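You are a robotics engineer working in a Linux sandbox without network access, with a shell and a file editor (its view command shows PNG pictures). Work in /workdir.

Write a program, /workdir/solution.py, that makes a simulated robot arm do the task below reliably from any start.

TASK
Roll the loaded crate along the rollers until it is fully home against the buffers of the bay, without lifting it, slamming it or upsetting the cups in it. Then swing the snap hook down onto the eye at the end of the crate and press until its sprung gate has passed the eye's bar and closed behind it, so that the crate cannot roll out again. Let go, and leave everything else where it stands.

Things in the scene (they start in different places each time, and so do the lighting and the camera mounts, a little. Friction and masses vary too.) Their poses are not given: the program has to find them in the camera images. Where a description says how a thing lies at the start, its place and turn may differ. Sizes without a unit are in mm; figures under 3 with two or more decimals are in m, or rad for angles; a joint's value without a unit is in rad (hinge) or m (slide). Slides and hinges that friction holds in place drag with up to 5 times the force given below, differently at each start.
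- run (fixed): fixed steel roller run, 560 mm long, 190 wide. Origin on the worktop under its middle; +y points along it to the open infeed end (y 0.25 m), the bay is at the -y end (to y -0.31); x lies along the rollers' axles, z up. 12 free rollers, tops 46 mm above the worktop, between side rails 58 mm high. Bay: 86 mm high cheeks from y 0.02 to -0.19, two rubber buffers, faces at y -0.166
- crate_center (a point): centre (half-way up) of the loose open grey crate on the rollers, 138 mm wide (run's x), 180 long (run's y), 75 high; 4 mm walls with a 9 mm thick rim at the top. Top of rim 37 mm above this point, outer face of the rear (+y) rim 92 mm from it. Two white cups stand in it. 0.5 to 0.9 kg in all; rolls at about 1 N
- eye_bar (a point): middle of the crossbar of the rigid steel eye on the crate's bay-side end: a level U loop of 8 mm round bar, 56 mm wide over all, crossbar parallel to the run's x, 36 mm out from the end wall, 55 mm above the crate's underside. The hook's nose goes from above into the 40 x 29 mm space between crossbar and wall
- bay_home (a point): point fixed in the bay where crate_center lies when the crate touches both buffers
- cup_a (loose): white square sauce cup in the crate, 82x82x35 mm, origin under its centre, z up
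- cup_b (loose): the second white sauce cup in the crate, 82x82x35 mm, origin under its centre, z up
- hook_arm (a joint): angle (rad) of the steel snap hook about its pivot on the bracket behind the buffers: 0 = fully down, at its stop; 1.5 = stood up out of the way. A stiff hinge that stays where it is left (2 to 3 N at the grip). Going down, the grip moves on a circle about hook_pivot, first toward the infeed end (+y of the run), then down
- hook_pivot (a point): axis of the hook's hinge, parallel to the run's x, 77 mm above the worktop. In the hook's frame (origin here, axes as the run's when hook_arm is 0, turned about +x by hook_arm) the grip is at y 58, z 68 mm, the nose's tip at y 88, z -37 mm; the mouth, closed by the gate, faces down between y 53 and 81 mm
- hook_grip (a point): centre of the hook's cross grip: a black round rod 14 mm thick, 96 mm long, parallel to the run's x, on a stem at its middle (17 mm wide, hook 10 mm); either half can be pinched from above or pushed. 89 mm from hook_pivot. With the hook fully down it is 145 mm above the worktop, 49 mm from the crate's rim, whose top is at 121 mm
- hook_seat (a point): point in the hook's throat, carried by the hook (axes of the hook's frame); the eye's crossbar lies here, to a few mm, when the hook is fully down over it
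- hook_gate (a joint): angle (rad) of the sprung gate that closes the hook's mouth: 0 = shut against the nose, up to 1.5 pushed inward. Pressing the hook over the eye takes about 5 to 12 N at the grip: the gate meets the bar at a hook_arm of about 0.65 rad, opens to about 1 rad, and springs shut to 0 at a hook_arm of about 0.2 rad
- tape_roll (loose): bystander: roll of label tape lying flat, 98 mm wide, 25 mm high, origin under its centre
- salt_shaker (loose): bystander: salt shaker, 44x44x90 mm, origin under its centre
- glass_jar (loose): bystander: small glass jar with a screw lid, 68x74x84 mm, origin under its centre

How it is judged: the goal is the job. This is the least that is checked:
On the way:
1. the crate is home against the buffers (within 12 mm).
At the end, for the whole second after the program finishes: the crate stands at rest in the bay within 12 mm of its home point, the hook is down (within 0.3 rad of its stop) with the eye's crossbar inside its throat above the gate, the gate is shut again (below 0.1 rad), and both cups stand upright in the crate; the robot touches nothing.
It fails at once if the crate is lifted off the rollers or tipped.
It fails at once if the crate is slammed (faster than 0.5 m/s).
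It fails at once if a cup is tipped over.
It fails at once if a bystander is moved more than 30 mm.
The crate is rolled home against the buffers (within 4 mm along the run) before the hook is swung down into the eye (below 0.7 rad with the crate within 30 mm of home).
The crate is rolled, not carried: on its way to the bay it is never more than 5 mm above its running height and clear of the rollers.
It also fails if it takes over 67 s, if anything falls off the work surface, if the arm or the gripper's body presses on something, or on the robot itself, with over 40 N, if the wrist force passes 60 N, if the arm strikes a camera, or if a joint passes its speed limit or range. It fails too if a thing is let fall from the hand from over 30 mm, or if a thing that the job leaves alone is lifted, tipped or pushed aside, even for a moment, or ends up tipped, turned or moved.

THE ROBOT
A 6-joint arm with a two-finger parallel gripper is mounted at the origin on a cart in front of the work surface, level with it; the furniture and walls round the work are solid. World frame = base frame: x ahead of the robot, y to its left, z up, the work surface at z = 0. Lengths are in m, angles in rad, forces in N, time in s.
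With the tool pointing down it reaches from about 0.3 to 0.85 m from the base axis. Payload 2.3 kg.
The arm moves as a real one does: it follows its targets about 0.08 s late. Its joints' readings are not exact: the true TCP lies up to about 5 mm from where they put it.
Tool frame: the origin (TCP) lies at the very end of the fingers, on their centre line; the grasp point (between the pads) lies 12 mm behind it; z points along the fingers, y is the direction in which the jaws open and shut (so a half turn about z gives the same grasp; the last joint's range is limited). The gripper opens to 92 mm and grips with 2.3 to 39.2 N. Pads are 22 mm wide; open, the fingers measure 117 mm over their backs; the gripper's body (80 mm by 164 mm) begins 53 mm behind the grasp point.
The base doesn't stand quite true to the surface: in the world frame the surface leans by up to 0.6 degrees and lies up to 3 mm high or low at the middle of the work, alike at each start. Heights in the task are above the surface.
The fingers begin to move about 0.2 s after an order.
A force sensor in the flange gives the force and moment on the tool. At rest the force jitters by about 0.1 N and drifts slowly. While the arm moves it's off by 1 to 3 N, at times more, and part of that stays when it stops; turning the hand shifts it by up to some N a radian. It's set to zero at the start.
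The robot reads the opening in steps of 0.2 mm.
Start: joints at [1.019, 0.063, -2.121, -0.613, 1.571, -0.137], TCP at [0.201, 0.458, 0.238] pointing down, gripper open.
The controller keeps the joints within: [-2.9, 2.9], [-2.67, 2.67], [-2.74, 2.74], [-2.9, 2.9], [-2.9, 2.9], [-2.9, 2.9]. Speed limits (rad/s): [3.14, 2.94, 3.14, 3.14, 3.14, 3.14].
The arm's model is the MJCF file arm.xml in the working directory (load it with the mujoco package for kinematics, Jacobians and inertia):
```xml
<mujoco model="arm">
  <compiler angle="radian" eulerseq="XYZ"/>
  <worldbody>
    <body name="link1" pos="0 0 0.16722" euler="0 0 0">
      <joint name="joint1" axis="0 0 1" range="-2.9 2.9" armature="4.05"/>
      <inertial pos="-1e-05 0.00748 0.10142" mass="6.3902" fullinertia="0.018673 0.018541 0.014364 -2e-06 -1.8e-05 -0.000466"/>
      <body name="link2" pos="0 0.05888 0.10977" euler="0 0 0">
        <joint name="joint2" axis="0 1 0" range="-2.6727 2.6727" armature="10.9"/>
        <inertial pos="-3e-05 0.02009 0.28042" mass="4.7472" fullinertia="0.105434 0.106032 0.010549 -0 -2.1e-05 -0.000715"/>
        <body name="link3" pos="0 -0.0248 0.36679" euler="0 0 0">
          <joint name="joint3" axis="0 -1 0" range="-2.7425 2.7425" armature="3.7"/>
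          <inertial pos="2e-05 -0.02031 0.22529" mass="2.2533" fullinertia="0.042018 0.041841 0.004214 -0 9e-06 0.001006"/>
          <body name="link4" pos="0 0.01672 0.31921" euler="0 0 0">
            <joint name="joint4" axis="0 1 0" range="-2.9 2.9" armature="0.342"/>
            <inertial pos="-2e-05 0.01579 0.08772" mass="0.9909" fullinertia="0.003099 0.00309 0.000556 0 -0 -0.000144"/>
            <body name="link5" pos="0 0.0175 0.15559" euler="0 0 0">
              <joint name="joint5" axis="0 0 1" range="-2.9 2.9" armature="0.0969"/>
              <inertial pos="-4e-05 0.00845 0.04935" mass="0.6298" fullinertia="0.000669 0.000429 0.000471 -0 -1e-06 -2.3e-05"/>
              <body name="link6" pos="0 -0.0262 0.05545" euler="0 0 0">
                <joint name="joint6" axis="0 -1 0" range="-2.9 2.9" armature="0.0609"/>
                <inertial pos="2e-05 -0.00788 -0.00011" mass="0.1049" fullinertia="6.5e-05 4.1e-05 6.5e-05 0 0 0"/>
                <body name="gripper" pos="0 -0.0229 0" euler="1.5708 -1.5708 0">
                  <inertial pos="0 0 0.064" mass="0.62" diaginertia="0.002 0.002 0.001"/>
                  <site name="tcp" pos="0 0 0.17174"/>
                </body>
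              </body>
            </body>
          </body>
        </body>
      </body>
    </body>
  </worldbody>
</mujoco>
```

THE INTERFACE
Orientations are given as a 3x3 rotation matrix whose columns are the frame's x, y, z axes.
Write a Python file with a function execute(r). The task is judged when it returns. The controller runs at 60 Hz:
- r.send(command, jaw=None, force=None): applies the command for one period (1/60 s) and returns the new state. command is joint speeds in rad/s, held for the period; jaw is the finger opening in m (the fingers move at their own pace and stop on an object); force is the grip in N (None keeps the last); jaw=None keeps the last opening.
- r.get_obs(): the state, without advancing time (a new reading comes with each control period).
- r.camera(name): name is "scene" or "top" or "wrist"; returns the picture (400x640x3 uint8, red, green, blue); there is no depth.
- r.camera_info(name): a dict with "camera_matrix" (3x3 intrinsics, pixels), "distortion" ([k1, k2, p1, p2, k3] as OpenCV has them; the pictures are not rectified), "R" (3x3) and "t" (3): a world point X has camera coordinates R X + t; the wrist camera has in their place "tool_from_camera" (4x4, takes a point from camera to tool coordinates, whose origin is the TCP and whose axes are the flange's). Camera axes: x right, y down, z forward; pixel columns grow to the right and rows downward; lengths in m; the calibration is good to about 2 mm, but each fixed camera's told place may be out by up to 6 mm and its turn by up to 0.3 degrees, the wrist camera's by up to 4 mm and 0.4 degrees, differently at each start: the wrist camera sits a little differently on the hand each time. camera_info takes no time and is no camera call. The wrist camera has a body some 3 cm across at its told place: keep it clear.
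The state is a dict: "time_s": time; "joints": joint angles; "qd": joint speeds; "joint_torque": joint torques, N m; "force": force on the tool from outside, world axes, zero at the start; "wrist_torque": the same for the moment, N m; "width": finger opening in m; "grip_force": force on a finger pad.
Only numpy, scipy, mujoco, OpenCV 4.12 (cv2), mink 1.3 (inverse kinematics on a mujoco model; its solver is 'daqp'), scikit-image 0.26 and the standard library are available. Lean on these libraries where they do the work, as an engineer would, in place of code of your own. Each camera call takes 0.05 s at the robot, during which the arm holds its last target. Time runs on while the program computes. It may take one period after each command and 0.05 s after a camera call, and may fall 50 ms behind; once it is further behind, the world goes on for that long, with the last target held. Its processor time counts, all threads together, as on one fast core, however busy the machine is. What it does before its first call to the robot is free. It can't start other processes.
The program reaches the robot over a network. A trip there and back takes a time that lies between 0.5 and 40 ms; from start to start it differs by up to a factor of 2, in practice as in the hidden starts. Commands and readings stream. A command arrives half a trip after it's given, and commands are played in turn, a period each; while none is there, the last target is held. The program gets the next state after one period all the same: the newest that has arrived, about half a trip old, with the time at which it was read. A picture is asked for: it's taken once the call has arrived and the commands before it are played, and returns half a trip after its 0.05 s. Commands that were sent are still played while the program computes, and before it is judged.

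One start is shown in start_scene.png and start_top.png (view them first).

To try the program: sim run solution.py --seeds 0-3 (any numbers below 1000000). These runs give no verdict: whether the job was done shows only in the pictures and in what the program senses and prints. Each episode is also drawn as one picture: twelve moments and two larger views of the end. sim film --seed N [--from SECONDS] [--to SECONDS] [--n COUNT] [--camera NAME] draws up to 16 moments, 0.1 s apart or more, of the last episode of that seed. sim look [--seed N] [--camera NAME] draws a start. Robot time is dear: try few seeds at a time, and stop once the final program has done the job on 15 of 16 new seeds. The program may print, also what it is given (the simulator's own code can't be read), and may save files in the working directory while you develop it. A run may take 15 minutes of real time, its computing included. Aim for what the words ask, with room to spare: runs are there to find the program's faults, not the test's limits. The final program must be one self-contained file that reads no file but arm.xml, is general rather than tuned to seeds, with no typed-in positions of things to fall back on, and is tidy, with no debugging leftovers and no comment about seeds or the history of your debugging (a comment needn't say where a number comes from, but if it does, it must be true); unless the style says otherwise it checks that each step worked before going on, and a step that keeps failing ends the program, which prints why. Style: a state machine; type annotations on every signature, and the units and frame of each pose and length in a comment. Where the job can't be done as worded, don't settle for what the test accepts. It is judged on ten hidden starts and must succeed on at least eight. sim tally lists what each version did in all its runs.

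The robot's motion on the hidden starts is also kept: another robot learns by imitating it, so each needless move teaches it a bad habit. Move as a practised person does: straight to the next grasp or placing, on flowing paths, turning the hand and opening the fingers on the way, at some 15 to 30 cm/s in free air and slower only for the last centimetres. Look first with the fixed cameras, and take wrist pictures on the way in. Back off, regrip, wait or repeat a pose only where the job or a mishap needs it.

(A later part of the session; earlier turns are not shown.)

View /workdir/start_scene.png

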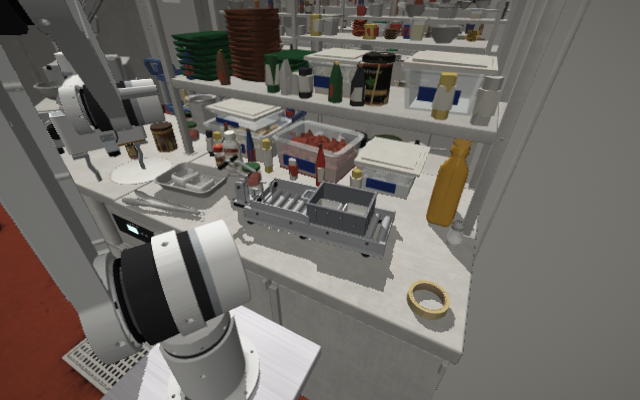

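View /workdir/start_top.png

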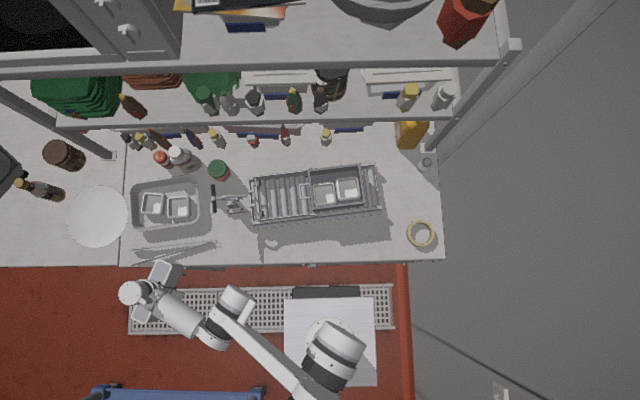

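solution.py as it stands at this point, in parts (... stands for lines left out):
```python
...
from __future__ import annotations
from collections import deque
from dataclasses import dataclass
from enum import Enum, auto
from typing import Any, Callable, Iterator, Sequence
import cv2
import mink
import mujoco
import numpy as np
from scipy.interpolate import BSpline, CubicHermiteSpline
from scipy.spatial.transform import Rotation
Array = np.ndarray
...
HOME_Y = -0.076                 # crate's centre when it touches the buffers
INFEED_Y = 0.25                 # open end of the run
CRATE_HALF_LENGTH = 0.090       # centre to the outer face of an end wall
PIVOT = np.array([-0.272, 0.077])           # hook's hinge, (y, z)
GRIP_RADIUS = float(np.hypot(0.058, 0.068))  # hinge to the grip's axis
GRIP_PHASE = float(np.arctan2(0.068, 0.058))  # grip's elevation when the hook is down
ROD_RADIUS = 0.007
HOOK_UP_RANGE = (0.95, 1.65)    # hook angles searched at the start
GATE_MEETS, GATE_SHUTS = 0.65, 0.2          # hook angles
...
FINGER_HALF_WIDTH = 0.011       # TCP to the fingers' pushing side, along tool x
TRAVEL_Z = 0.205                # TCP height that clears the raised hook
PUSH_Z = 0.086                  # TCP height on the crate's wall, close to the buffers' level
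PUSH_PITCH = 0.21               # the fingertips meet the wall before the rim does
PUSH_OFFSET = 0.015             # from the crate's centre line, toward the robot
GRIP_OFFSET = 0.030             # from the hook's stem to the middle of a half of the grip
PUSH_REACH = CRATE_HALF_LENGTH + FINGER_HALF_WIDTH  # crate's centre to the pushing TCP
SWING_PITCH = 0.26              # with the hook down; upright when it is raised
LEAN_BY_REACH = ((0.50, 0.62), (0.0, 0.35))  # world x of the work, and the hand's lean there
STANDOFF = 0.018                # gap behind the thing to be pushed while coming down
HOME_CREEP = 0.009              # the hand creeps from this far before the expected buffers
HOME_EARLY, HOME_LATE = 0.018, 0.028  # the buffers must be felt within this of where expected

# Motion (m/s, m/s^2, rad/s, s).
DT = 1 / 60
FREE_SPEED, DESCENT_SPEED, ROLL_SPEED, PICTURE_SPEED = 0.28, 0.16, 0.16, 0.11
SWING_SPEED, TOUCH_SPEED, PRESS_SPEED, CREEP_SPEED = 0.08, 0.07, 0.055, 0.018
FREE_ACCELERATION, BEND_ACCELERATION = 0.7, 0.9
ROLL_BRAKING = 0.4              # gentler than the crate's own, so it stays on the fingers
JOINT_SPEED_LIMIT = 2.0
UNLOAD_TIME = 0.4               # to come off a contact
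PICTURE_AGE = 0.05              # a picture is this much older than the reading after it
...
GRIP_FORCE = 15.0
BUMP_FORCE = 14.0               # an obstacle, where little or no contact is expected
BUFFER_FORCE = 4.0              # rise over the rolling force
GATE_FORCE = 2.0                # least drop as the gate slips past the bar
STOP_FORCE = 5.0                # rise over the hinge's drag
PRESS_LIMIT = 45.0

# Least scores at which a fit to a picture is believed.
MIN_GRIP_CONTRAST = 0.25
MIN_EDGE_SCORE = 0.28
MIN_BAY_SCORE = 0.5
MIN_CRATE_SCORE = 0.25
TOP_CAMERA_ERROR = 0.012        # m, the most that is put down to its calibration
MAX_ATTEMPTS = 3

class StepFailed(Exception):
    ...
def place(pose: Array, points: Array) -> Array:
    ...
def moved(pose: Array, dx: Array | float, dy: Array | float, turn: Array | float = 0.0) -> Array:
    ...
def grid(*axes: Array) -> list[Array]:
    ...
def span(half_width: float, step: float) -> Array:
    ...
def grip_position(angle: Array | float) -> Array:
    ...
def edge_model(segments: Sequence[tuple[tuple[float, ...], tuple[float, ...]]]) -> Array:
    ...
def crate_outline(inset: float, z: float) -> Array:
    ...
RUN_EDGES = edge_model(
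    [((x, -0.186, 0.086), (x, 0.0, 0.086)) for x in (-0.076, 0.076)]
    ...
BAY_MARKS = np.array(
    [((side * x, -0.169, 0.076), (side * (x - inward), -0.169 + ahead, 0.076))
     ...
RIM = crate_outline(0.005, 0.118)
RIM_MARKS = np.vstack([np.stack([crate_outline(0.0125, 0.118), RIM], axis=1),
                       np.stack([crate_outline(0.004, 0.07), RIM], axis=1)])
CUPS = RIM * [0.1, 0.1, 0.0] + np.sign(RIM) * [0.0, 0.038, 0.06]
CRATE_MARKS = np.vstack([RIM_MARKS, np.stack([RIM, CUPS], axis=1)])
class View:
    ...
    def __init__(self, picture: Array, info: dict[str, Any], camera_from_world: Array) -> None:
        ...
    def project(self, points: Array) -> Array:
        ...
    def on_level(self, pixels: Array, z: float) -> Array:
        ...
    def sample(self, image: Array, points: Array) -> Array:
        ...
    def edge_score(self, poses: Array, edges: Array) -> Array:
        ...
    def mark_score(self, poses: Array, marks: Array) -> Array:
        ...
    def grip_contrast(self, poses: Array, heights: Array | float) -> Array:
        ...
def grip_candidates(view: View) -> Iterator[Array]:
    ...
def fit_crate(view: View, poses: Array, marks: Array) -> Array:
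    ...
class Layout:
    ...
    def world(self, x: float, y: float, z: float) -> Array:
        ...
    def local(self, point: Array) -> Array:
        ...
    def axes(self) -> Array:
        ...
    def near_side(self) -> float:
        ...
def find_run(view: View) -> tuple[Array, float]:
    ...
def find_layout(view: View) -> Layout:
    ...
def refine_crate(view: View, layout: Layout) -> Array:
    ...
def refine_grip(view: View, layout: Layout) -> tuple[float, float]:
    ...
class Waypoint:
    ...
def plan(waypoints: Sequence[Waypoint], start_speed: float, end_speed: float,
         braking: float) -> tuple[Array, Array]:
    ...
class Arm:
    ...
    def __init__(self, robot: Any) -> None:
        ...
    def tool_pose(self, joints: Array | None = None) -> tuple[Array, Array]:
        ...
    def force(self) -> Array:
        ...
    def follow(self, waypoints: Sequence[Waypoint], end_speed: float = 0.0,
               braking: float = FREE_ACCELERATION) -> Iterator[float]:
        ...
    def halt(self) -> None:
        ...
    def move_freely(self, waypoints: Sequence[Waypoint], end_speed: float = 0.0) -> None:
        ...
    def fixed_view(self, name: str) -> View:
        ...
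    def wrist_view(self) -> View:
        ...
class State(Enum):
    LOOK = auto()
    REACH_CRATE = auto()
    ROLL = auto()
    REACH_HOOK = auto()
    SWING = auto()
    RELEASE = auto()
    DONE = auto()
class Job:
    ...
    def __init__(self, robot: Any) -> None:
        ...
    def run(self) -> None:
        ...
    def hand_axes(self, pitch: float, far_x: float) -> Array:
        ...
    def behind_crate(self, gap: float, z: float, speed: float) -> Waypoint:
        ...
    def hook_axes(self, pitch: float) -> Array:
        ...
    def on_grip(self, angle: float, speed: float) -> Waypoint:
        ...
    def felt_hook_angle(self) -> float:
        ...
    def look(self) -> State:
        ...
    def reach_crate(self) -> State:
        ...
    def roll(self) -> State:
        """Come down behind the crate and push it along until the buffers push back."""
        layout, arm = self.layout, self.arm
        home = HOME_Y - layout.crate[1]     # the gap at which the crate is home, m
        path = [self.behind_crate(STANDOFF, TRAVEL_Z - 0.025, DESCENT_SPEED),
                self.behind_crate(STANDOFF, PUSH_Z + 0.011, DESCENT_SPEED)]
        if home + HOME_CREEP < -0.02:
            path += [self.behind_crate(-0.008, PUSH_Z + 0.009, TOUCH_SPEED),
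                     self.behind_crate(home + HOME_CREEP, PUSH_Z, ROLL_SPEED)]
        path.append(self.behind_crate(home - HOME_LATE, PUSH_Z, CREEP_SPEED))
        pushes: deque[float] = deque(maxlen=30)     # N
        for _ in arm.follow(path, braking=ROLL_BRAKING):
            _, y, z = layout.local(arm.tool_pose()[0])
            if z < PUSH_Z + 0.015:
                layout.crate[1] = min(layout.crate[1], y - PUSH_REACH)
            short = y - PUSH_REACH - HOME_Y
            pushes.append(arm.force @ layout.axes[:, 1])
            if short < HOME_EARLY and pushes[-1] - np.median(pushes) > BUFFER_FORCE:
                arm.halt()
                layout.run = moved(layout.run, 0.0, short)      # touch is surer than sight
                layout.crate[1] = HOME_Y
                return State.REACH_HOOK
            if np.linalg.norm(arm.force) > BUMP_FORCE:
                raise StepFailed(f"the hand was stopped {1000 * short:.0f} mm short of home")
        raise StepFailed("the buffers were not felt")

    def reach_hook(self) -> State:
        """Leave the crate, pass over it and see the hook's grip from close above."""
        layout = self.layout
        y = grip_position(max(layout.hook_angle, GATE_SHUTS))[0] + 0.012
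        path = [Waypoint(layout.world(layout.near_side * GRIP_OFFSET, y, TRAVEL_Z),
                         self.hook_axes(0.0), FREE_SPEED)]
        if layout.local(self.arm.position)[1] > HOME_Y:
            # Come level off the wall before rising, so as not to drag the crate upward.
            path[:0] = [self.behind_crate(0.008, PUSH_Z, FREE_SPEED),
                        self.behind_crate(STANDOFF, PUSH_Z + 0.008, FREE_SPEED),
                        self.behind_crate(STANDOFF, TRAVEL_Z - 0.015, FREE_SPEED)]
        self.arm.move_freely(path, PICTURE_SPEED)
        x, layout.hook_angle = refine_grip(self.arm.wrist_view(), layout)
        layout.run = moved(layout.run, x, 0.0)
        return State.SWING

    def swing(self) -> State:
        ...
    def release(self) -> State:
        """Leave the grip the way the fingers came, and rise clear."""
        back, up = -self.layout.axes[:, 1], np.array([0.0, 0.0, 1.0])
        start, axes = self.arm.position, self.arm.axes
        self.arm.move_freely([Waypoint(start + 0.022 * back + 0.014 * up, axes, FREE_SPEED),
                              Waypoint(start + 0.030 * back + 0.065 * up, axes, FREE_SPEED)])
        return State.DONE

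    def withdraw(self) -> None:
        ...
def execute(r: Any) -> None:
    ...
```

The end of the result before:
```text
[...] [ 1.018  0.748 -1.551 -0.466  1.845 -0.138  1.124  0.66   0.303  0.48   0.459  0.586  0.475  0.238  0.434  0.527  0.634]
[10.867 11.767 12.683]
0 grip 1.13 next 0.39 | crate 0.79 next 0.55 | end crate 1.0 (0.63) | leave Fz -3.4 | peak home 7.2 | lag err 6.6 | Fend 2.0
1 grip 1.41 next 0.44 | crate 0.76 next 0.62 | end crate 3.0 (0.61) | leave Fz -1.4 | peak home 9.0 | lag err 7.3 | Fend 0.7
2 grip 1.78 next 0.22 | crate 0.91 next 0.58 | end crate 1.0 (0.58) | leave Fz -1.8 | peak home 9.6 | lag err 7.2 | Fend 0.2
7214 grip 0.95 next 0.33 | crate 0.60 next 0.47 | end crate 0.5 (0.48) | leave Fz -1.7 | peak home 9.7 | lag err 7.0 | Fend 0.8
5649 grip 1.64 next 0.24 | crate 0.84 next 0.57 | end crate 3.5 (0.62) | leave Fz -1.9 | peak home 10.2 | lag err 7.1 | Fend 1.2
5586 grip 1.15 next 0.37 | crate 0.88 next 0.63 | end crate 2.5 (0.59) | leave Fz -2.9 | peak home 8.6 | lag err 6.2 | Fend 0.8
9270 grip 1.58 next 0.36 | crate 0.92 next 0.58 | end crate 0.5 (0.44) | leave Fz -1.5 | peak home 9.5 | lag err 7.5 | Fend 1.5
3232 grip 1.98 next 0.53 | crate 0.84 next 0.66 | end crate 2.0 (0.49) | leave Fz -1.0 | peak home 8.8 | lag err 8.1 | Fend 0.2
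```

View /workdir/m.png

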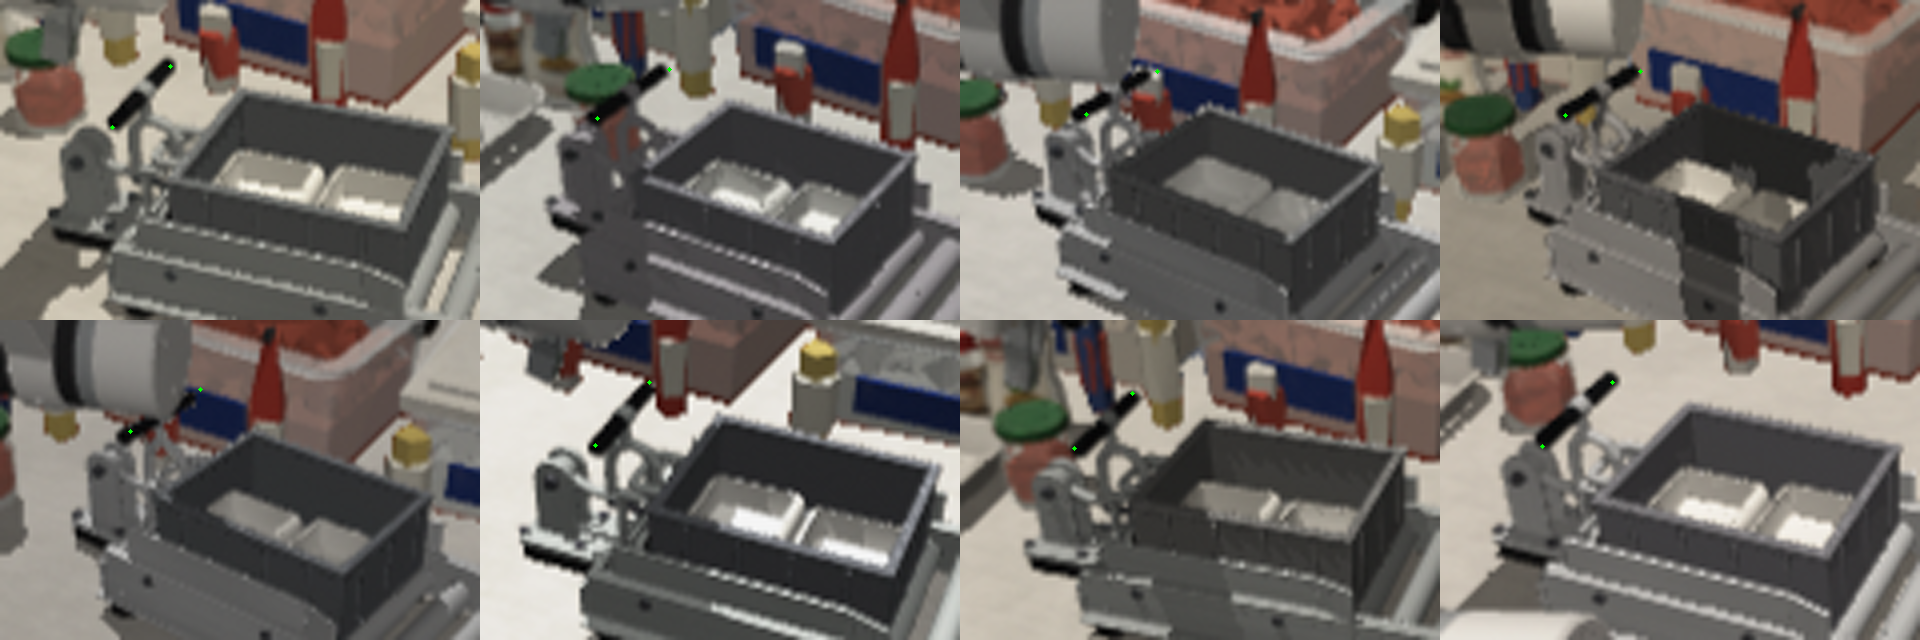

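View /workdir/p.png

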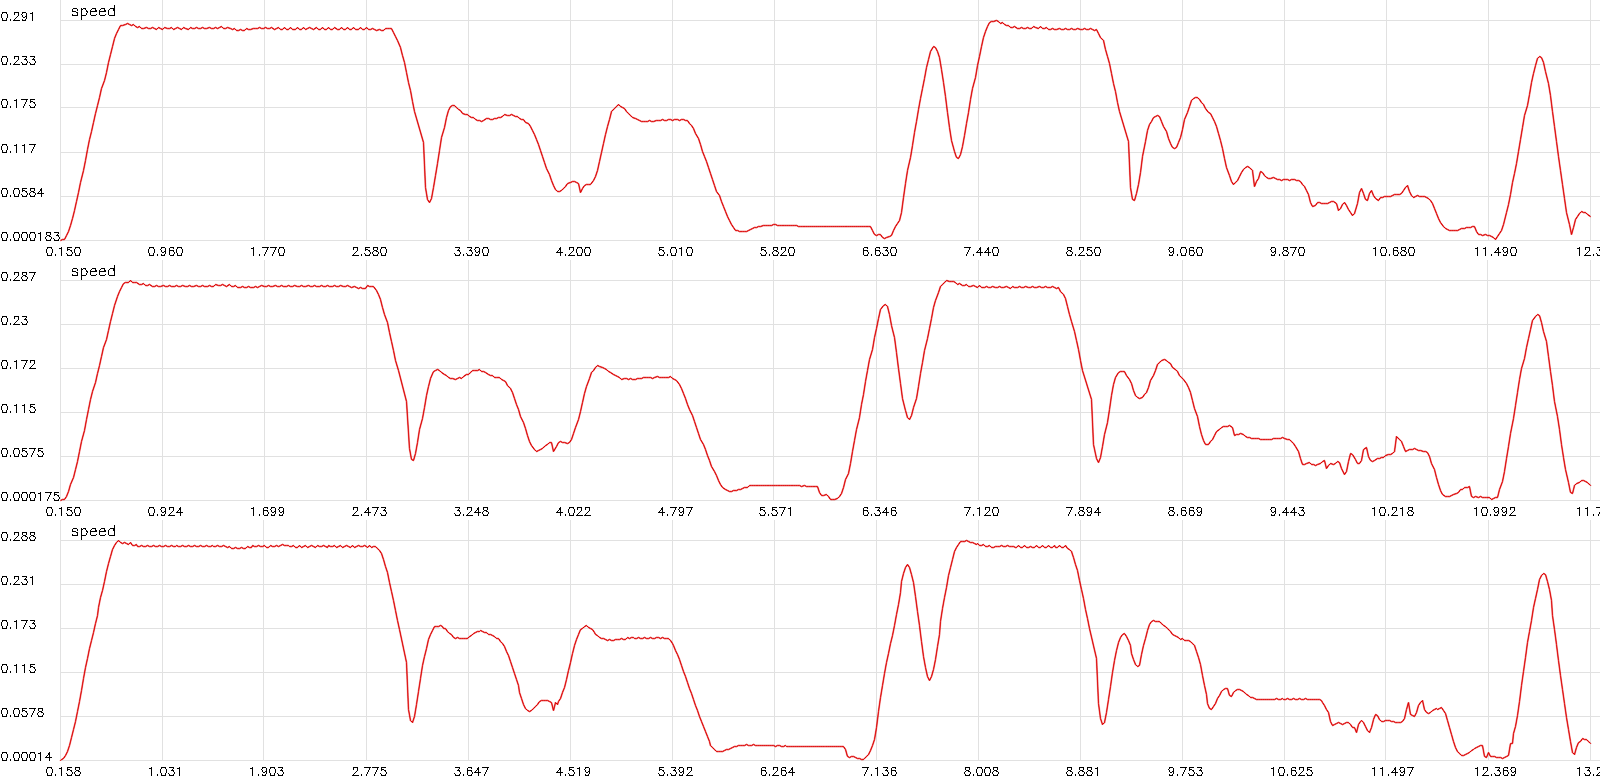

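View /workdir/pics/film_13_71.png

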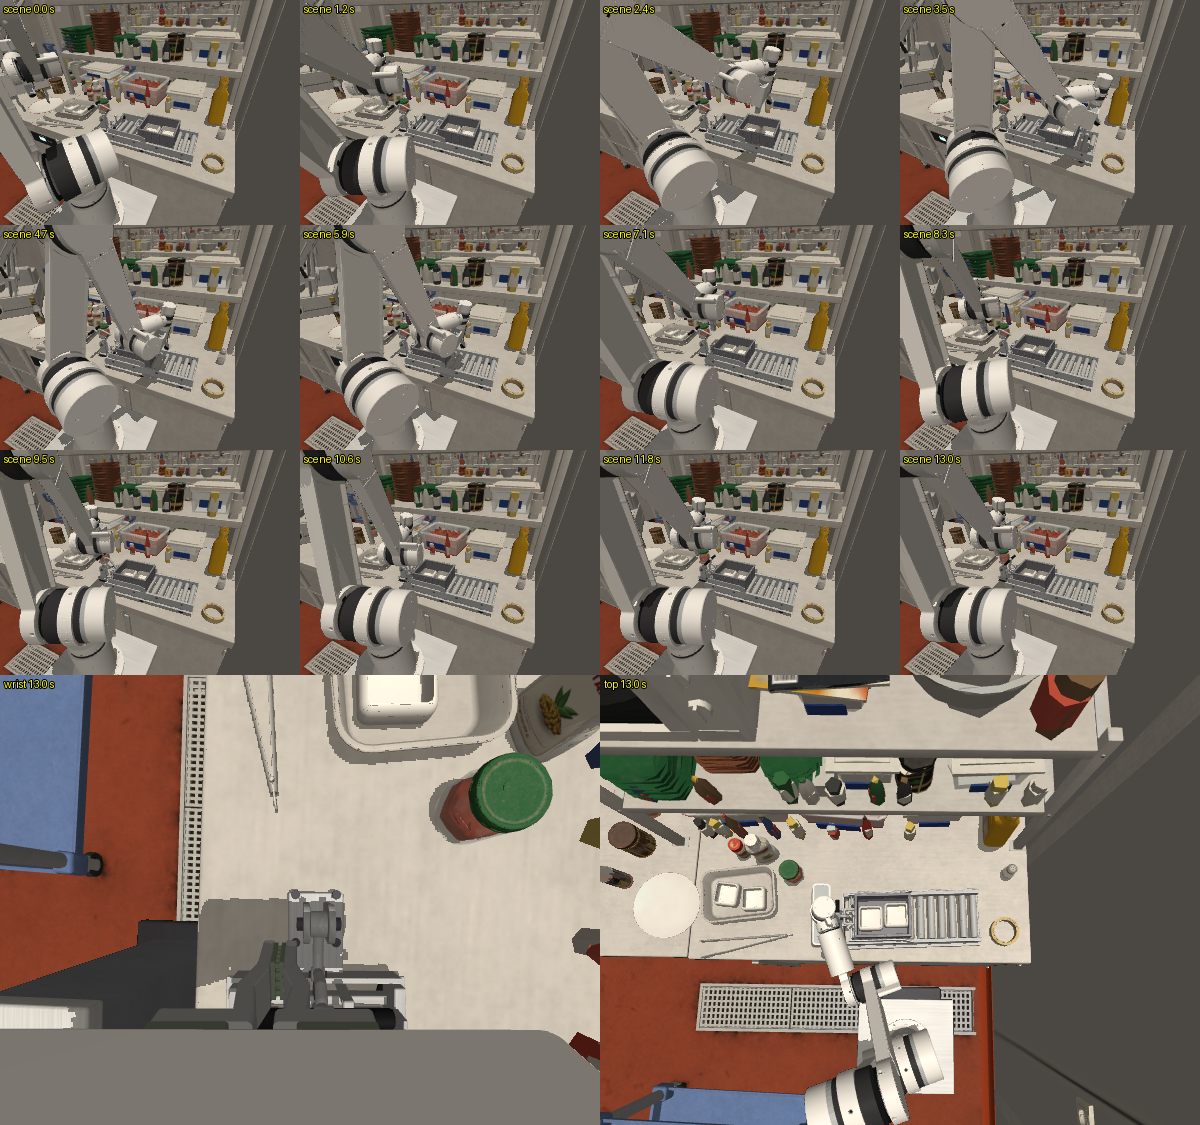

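```bash
cd /workdir; python - <<'E'
s=open('solution.py').read()
def rep(a,b):
    global s
    assert s.count(a)==1,a
    s=s.replace(a,b)
rep('''            path[:0] = [self.behind_crate(0.008, PUSH_Z, FREE_SPEED),
                        self.behind_crate(STANDOFF, PUSH_Z + 0.008, FREE_SPEED),
                        self.behind_crate(STANDOFF, TRAVEL_Z - 0.015, FREE_SPEED)]''','''            path[:0] = [self.behind_crate(0.008, PUSH_Z, NEAR_SPEED),
                        self.behind_crate(STANDOFF, PUSH_Z + 0.008, NEAR_SPEED),
                        self.behind_crate(STANDOFF, TRAVEL_Z - 0.02, NEAR_SPEED),
                        self.behind_crate(-0.08, TRAVEL_Z, FREE_SPEED)]''')
rep('''0.014 * up, axes, FREE_SPEED)''','''0.014 * up, axes, NEAR_SPEED)''');rep('''0.065 * up, axes, FREE_SPEED)''','''0.055 * up, axes, NEAR_SPEED)''')
s=s.replace('DESCENT_SPEED','NEAR_SPEED');rep('MIN_GRIP_CONTRAST = 0.25','MIN_GRIP_CONTRAST = 0.45');rep('0.28, 0.16, 0.16, 0.11','0.28, 0.17, 0.16, 0.11')
open('solution.py','w').write(s)
E
cat > fault.py <<'E'
import sys,types,pickle,numpy as np,cv2
S=types.ModuleType('S');sys.modules['S']=S;exec(open('solution.py').read(),S.__dict__)
def execute(r):
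    class F:
        n=0;roll=False
        get_obs=staticmethod(r.get_obs);camera=staticmethod(r.camera);camera_info=staticmethod(r.camera_info)
        def send(s,v,**k):
            o=dict(r.send(v,**k));s.n+=s.roll
            if 100<=s.n<104: o['force']=o['force']+J.layout.axes[:,1]*20
            if s.n==104: s.roll=False;s.n=105
            return o
    f=F();J=S.Job(f);a=J.arm;roll=J.roll;pic={}
    def rim(v):
        ys=S.span(.01,.0001);xs=np.r_[-.05:-.03:5j,.03:.05:5j];P=np.c_[xs,xs*0+S.HOME_Y+.083,xs*0+.118]
        l=v.sample(v.light,S.place(S.moved(J.layout.run,0,ys),P)).mean(1);g=np.convolve(np.gradient(l),np.ones(9),'same');k=np.argmax(g[50:150])+50;return ys[k]*1e3
    def roll2():
        f.roll=f.n==0;x=roll();print('pressed',rim(a.wrist_view()))
        a.move_freely([J.behind_crate(.008,S.PUSH_Z,.17)])
        for i in range(40): a.state=r.send(np.zeros(6))
        print('released',rim(a.wrist_view()));a.halt();return x
    J.roll=roll2;g=S.refine_grip;c=[0]
    def bad(v,l):
        c[0]+=1;x,h=g(v,l);print('grip',x,h);return (x+.04,h) if c[0]==1 else (x,h)
    S.refine_grip=bad;S.span0=S.span
    w=J.withdraw
    def w2():
        w()
        if c[0]==1: J.layout.run=S.moved(J.layout.run,-.03,0)
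    J.withdraw=w2
    J.run();L=J.layout;a.halt();ims=[]
    for p,pitch,le in (((.10,-.13,.21),0,.6),((.10,-.16,.20),-.1,.62)):
        ax=L.axes@S.Rotation.from_euler('yx',[le,-pitch]).as_matrix()@np.array([[0,-1,0],[-1,0,0],[0,0,-1.]])
        a.move_freely([S.Waypoint(L.world(.05,-.22,.22),ax,.2),S.Waypoint(L.world(*p),ax,.2)][len(ims):]);a.halt();ims.append(r.camera('wrist')[...,::-1])
    cv2.imwrite('m.png',np.vstack([cv2.convertScaleAbs(cv2.resize(i[20:280,120:520],None,fx=3.5,fy=3.5,interpolation=cv2.INTER_CUBIC),alpha=1.6) for i in ims]))
E
sim run fault.py --seeds 11
```

View /workdir/m.png

```text
seed 11: ran (25.87 s)
  peaks (forces smoothed over 0.04 s; joint_speed as a share of its limit): {'wrist_N': 11.48, 'joint_speed': 0.44}
  printed:
    ROLL failed: the hand was stopped 146 mm short of home
    pressed 3.3000000000000007
    released 3.3000000000000007
    grip -0.002999999999999999 1.2800000000000002
    SWING failed: the hook's stop was not felt
    grip -0.012 1.2600000000000002
    Done: the crate is home and the hook is down, its gate past the eye's bar.
seed 11 drawn, picture: /workdir/pics/film_14_11.png
1 run
```

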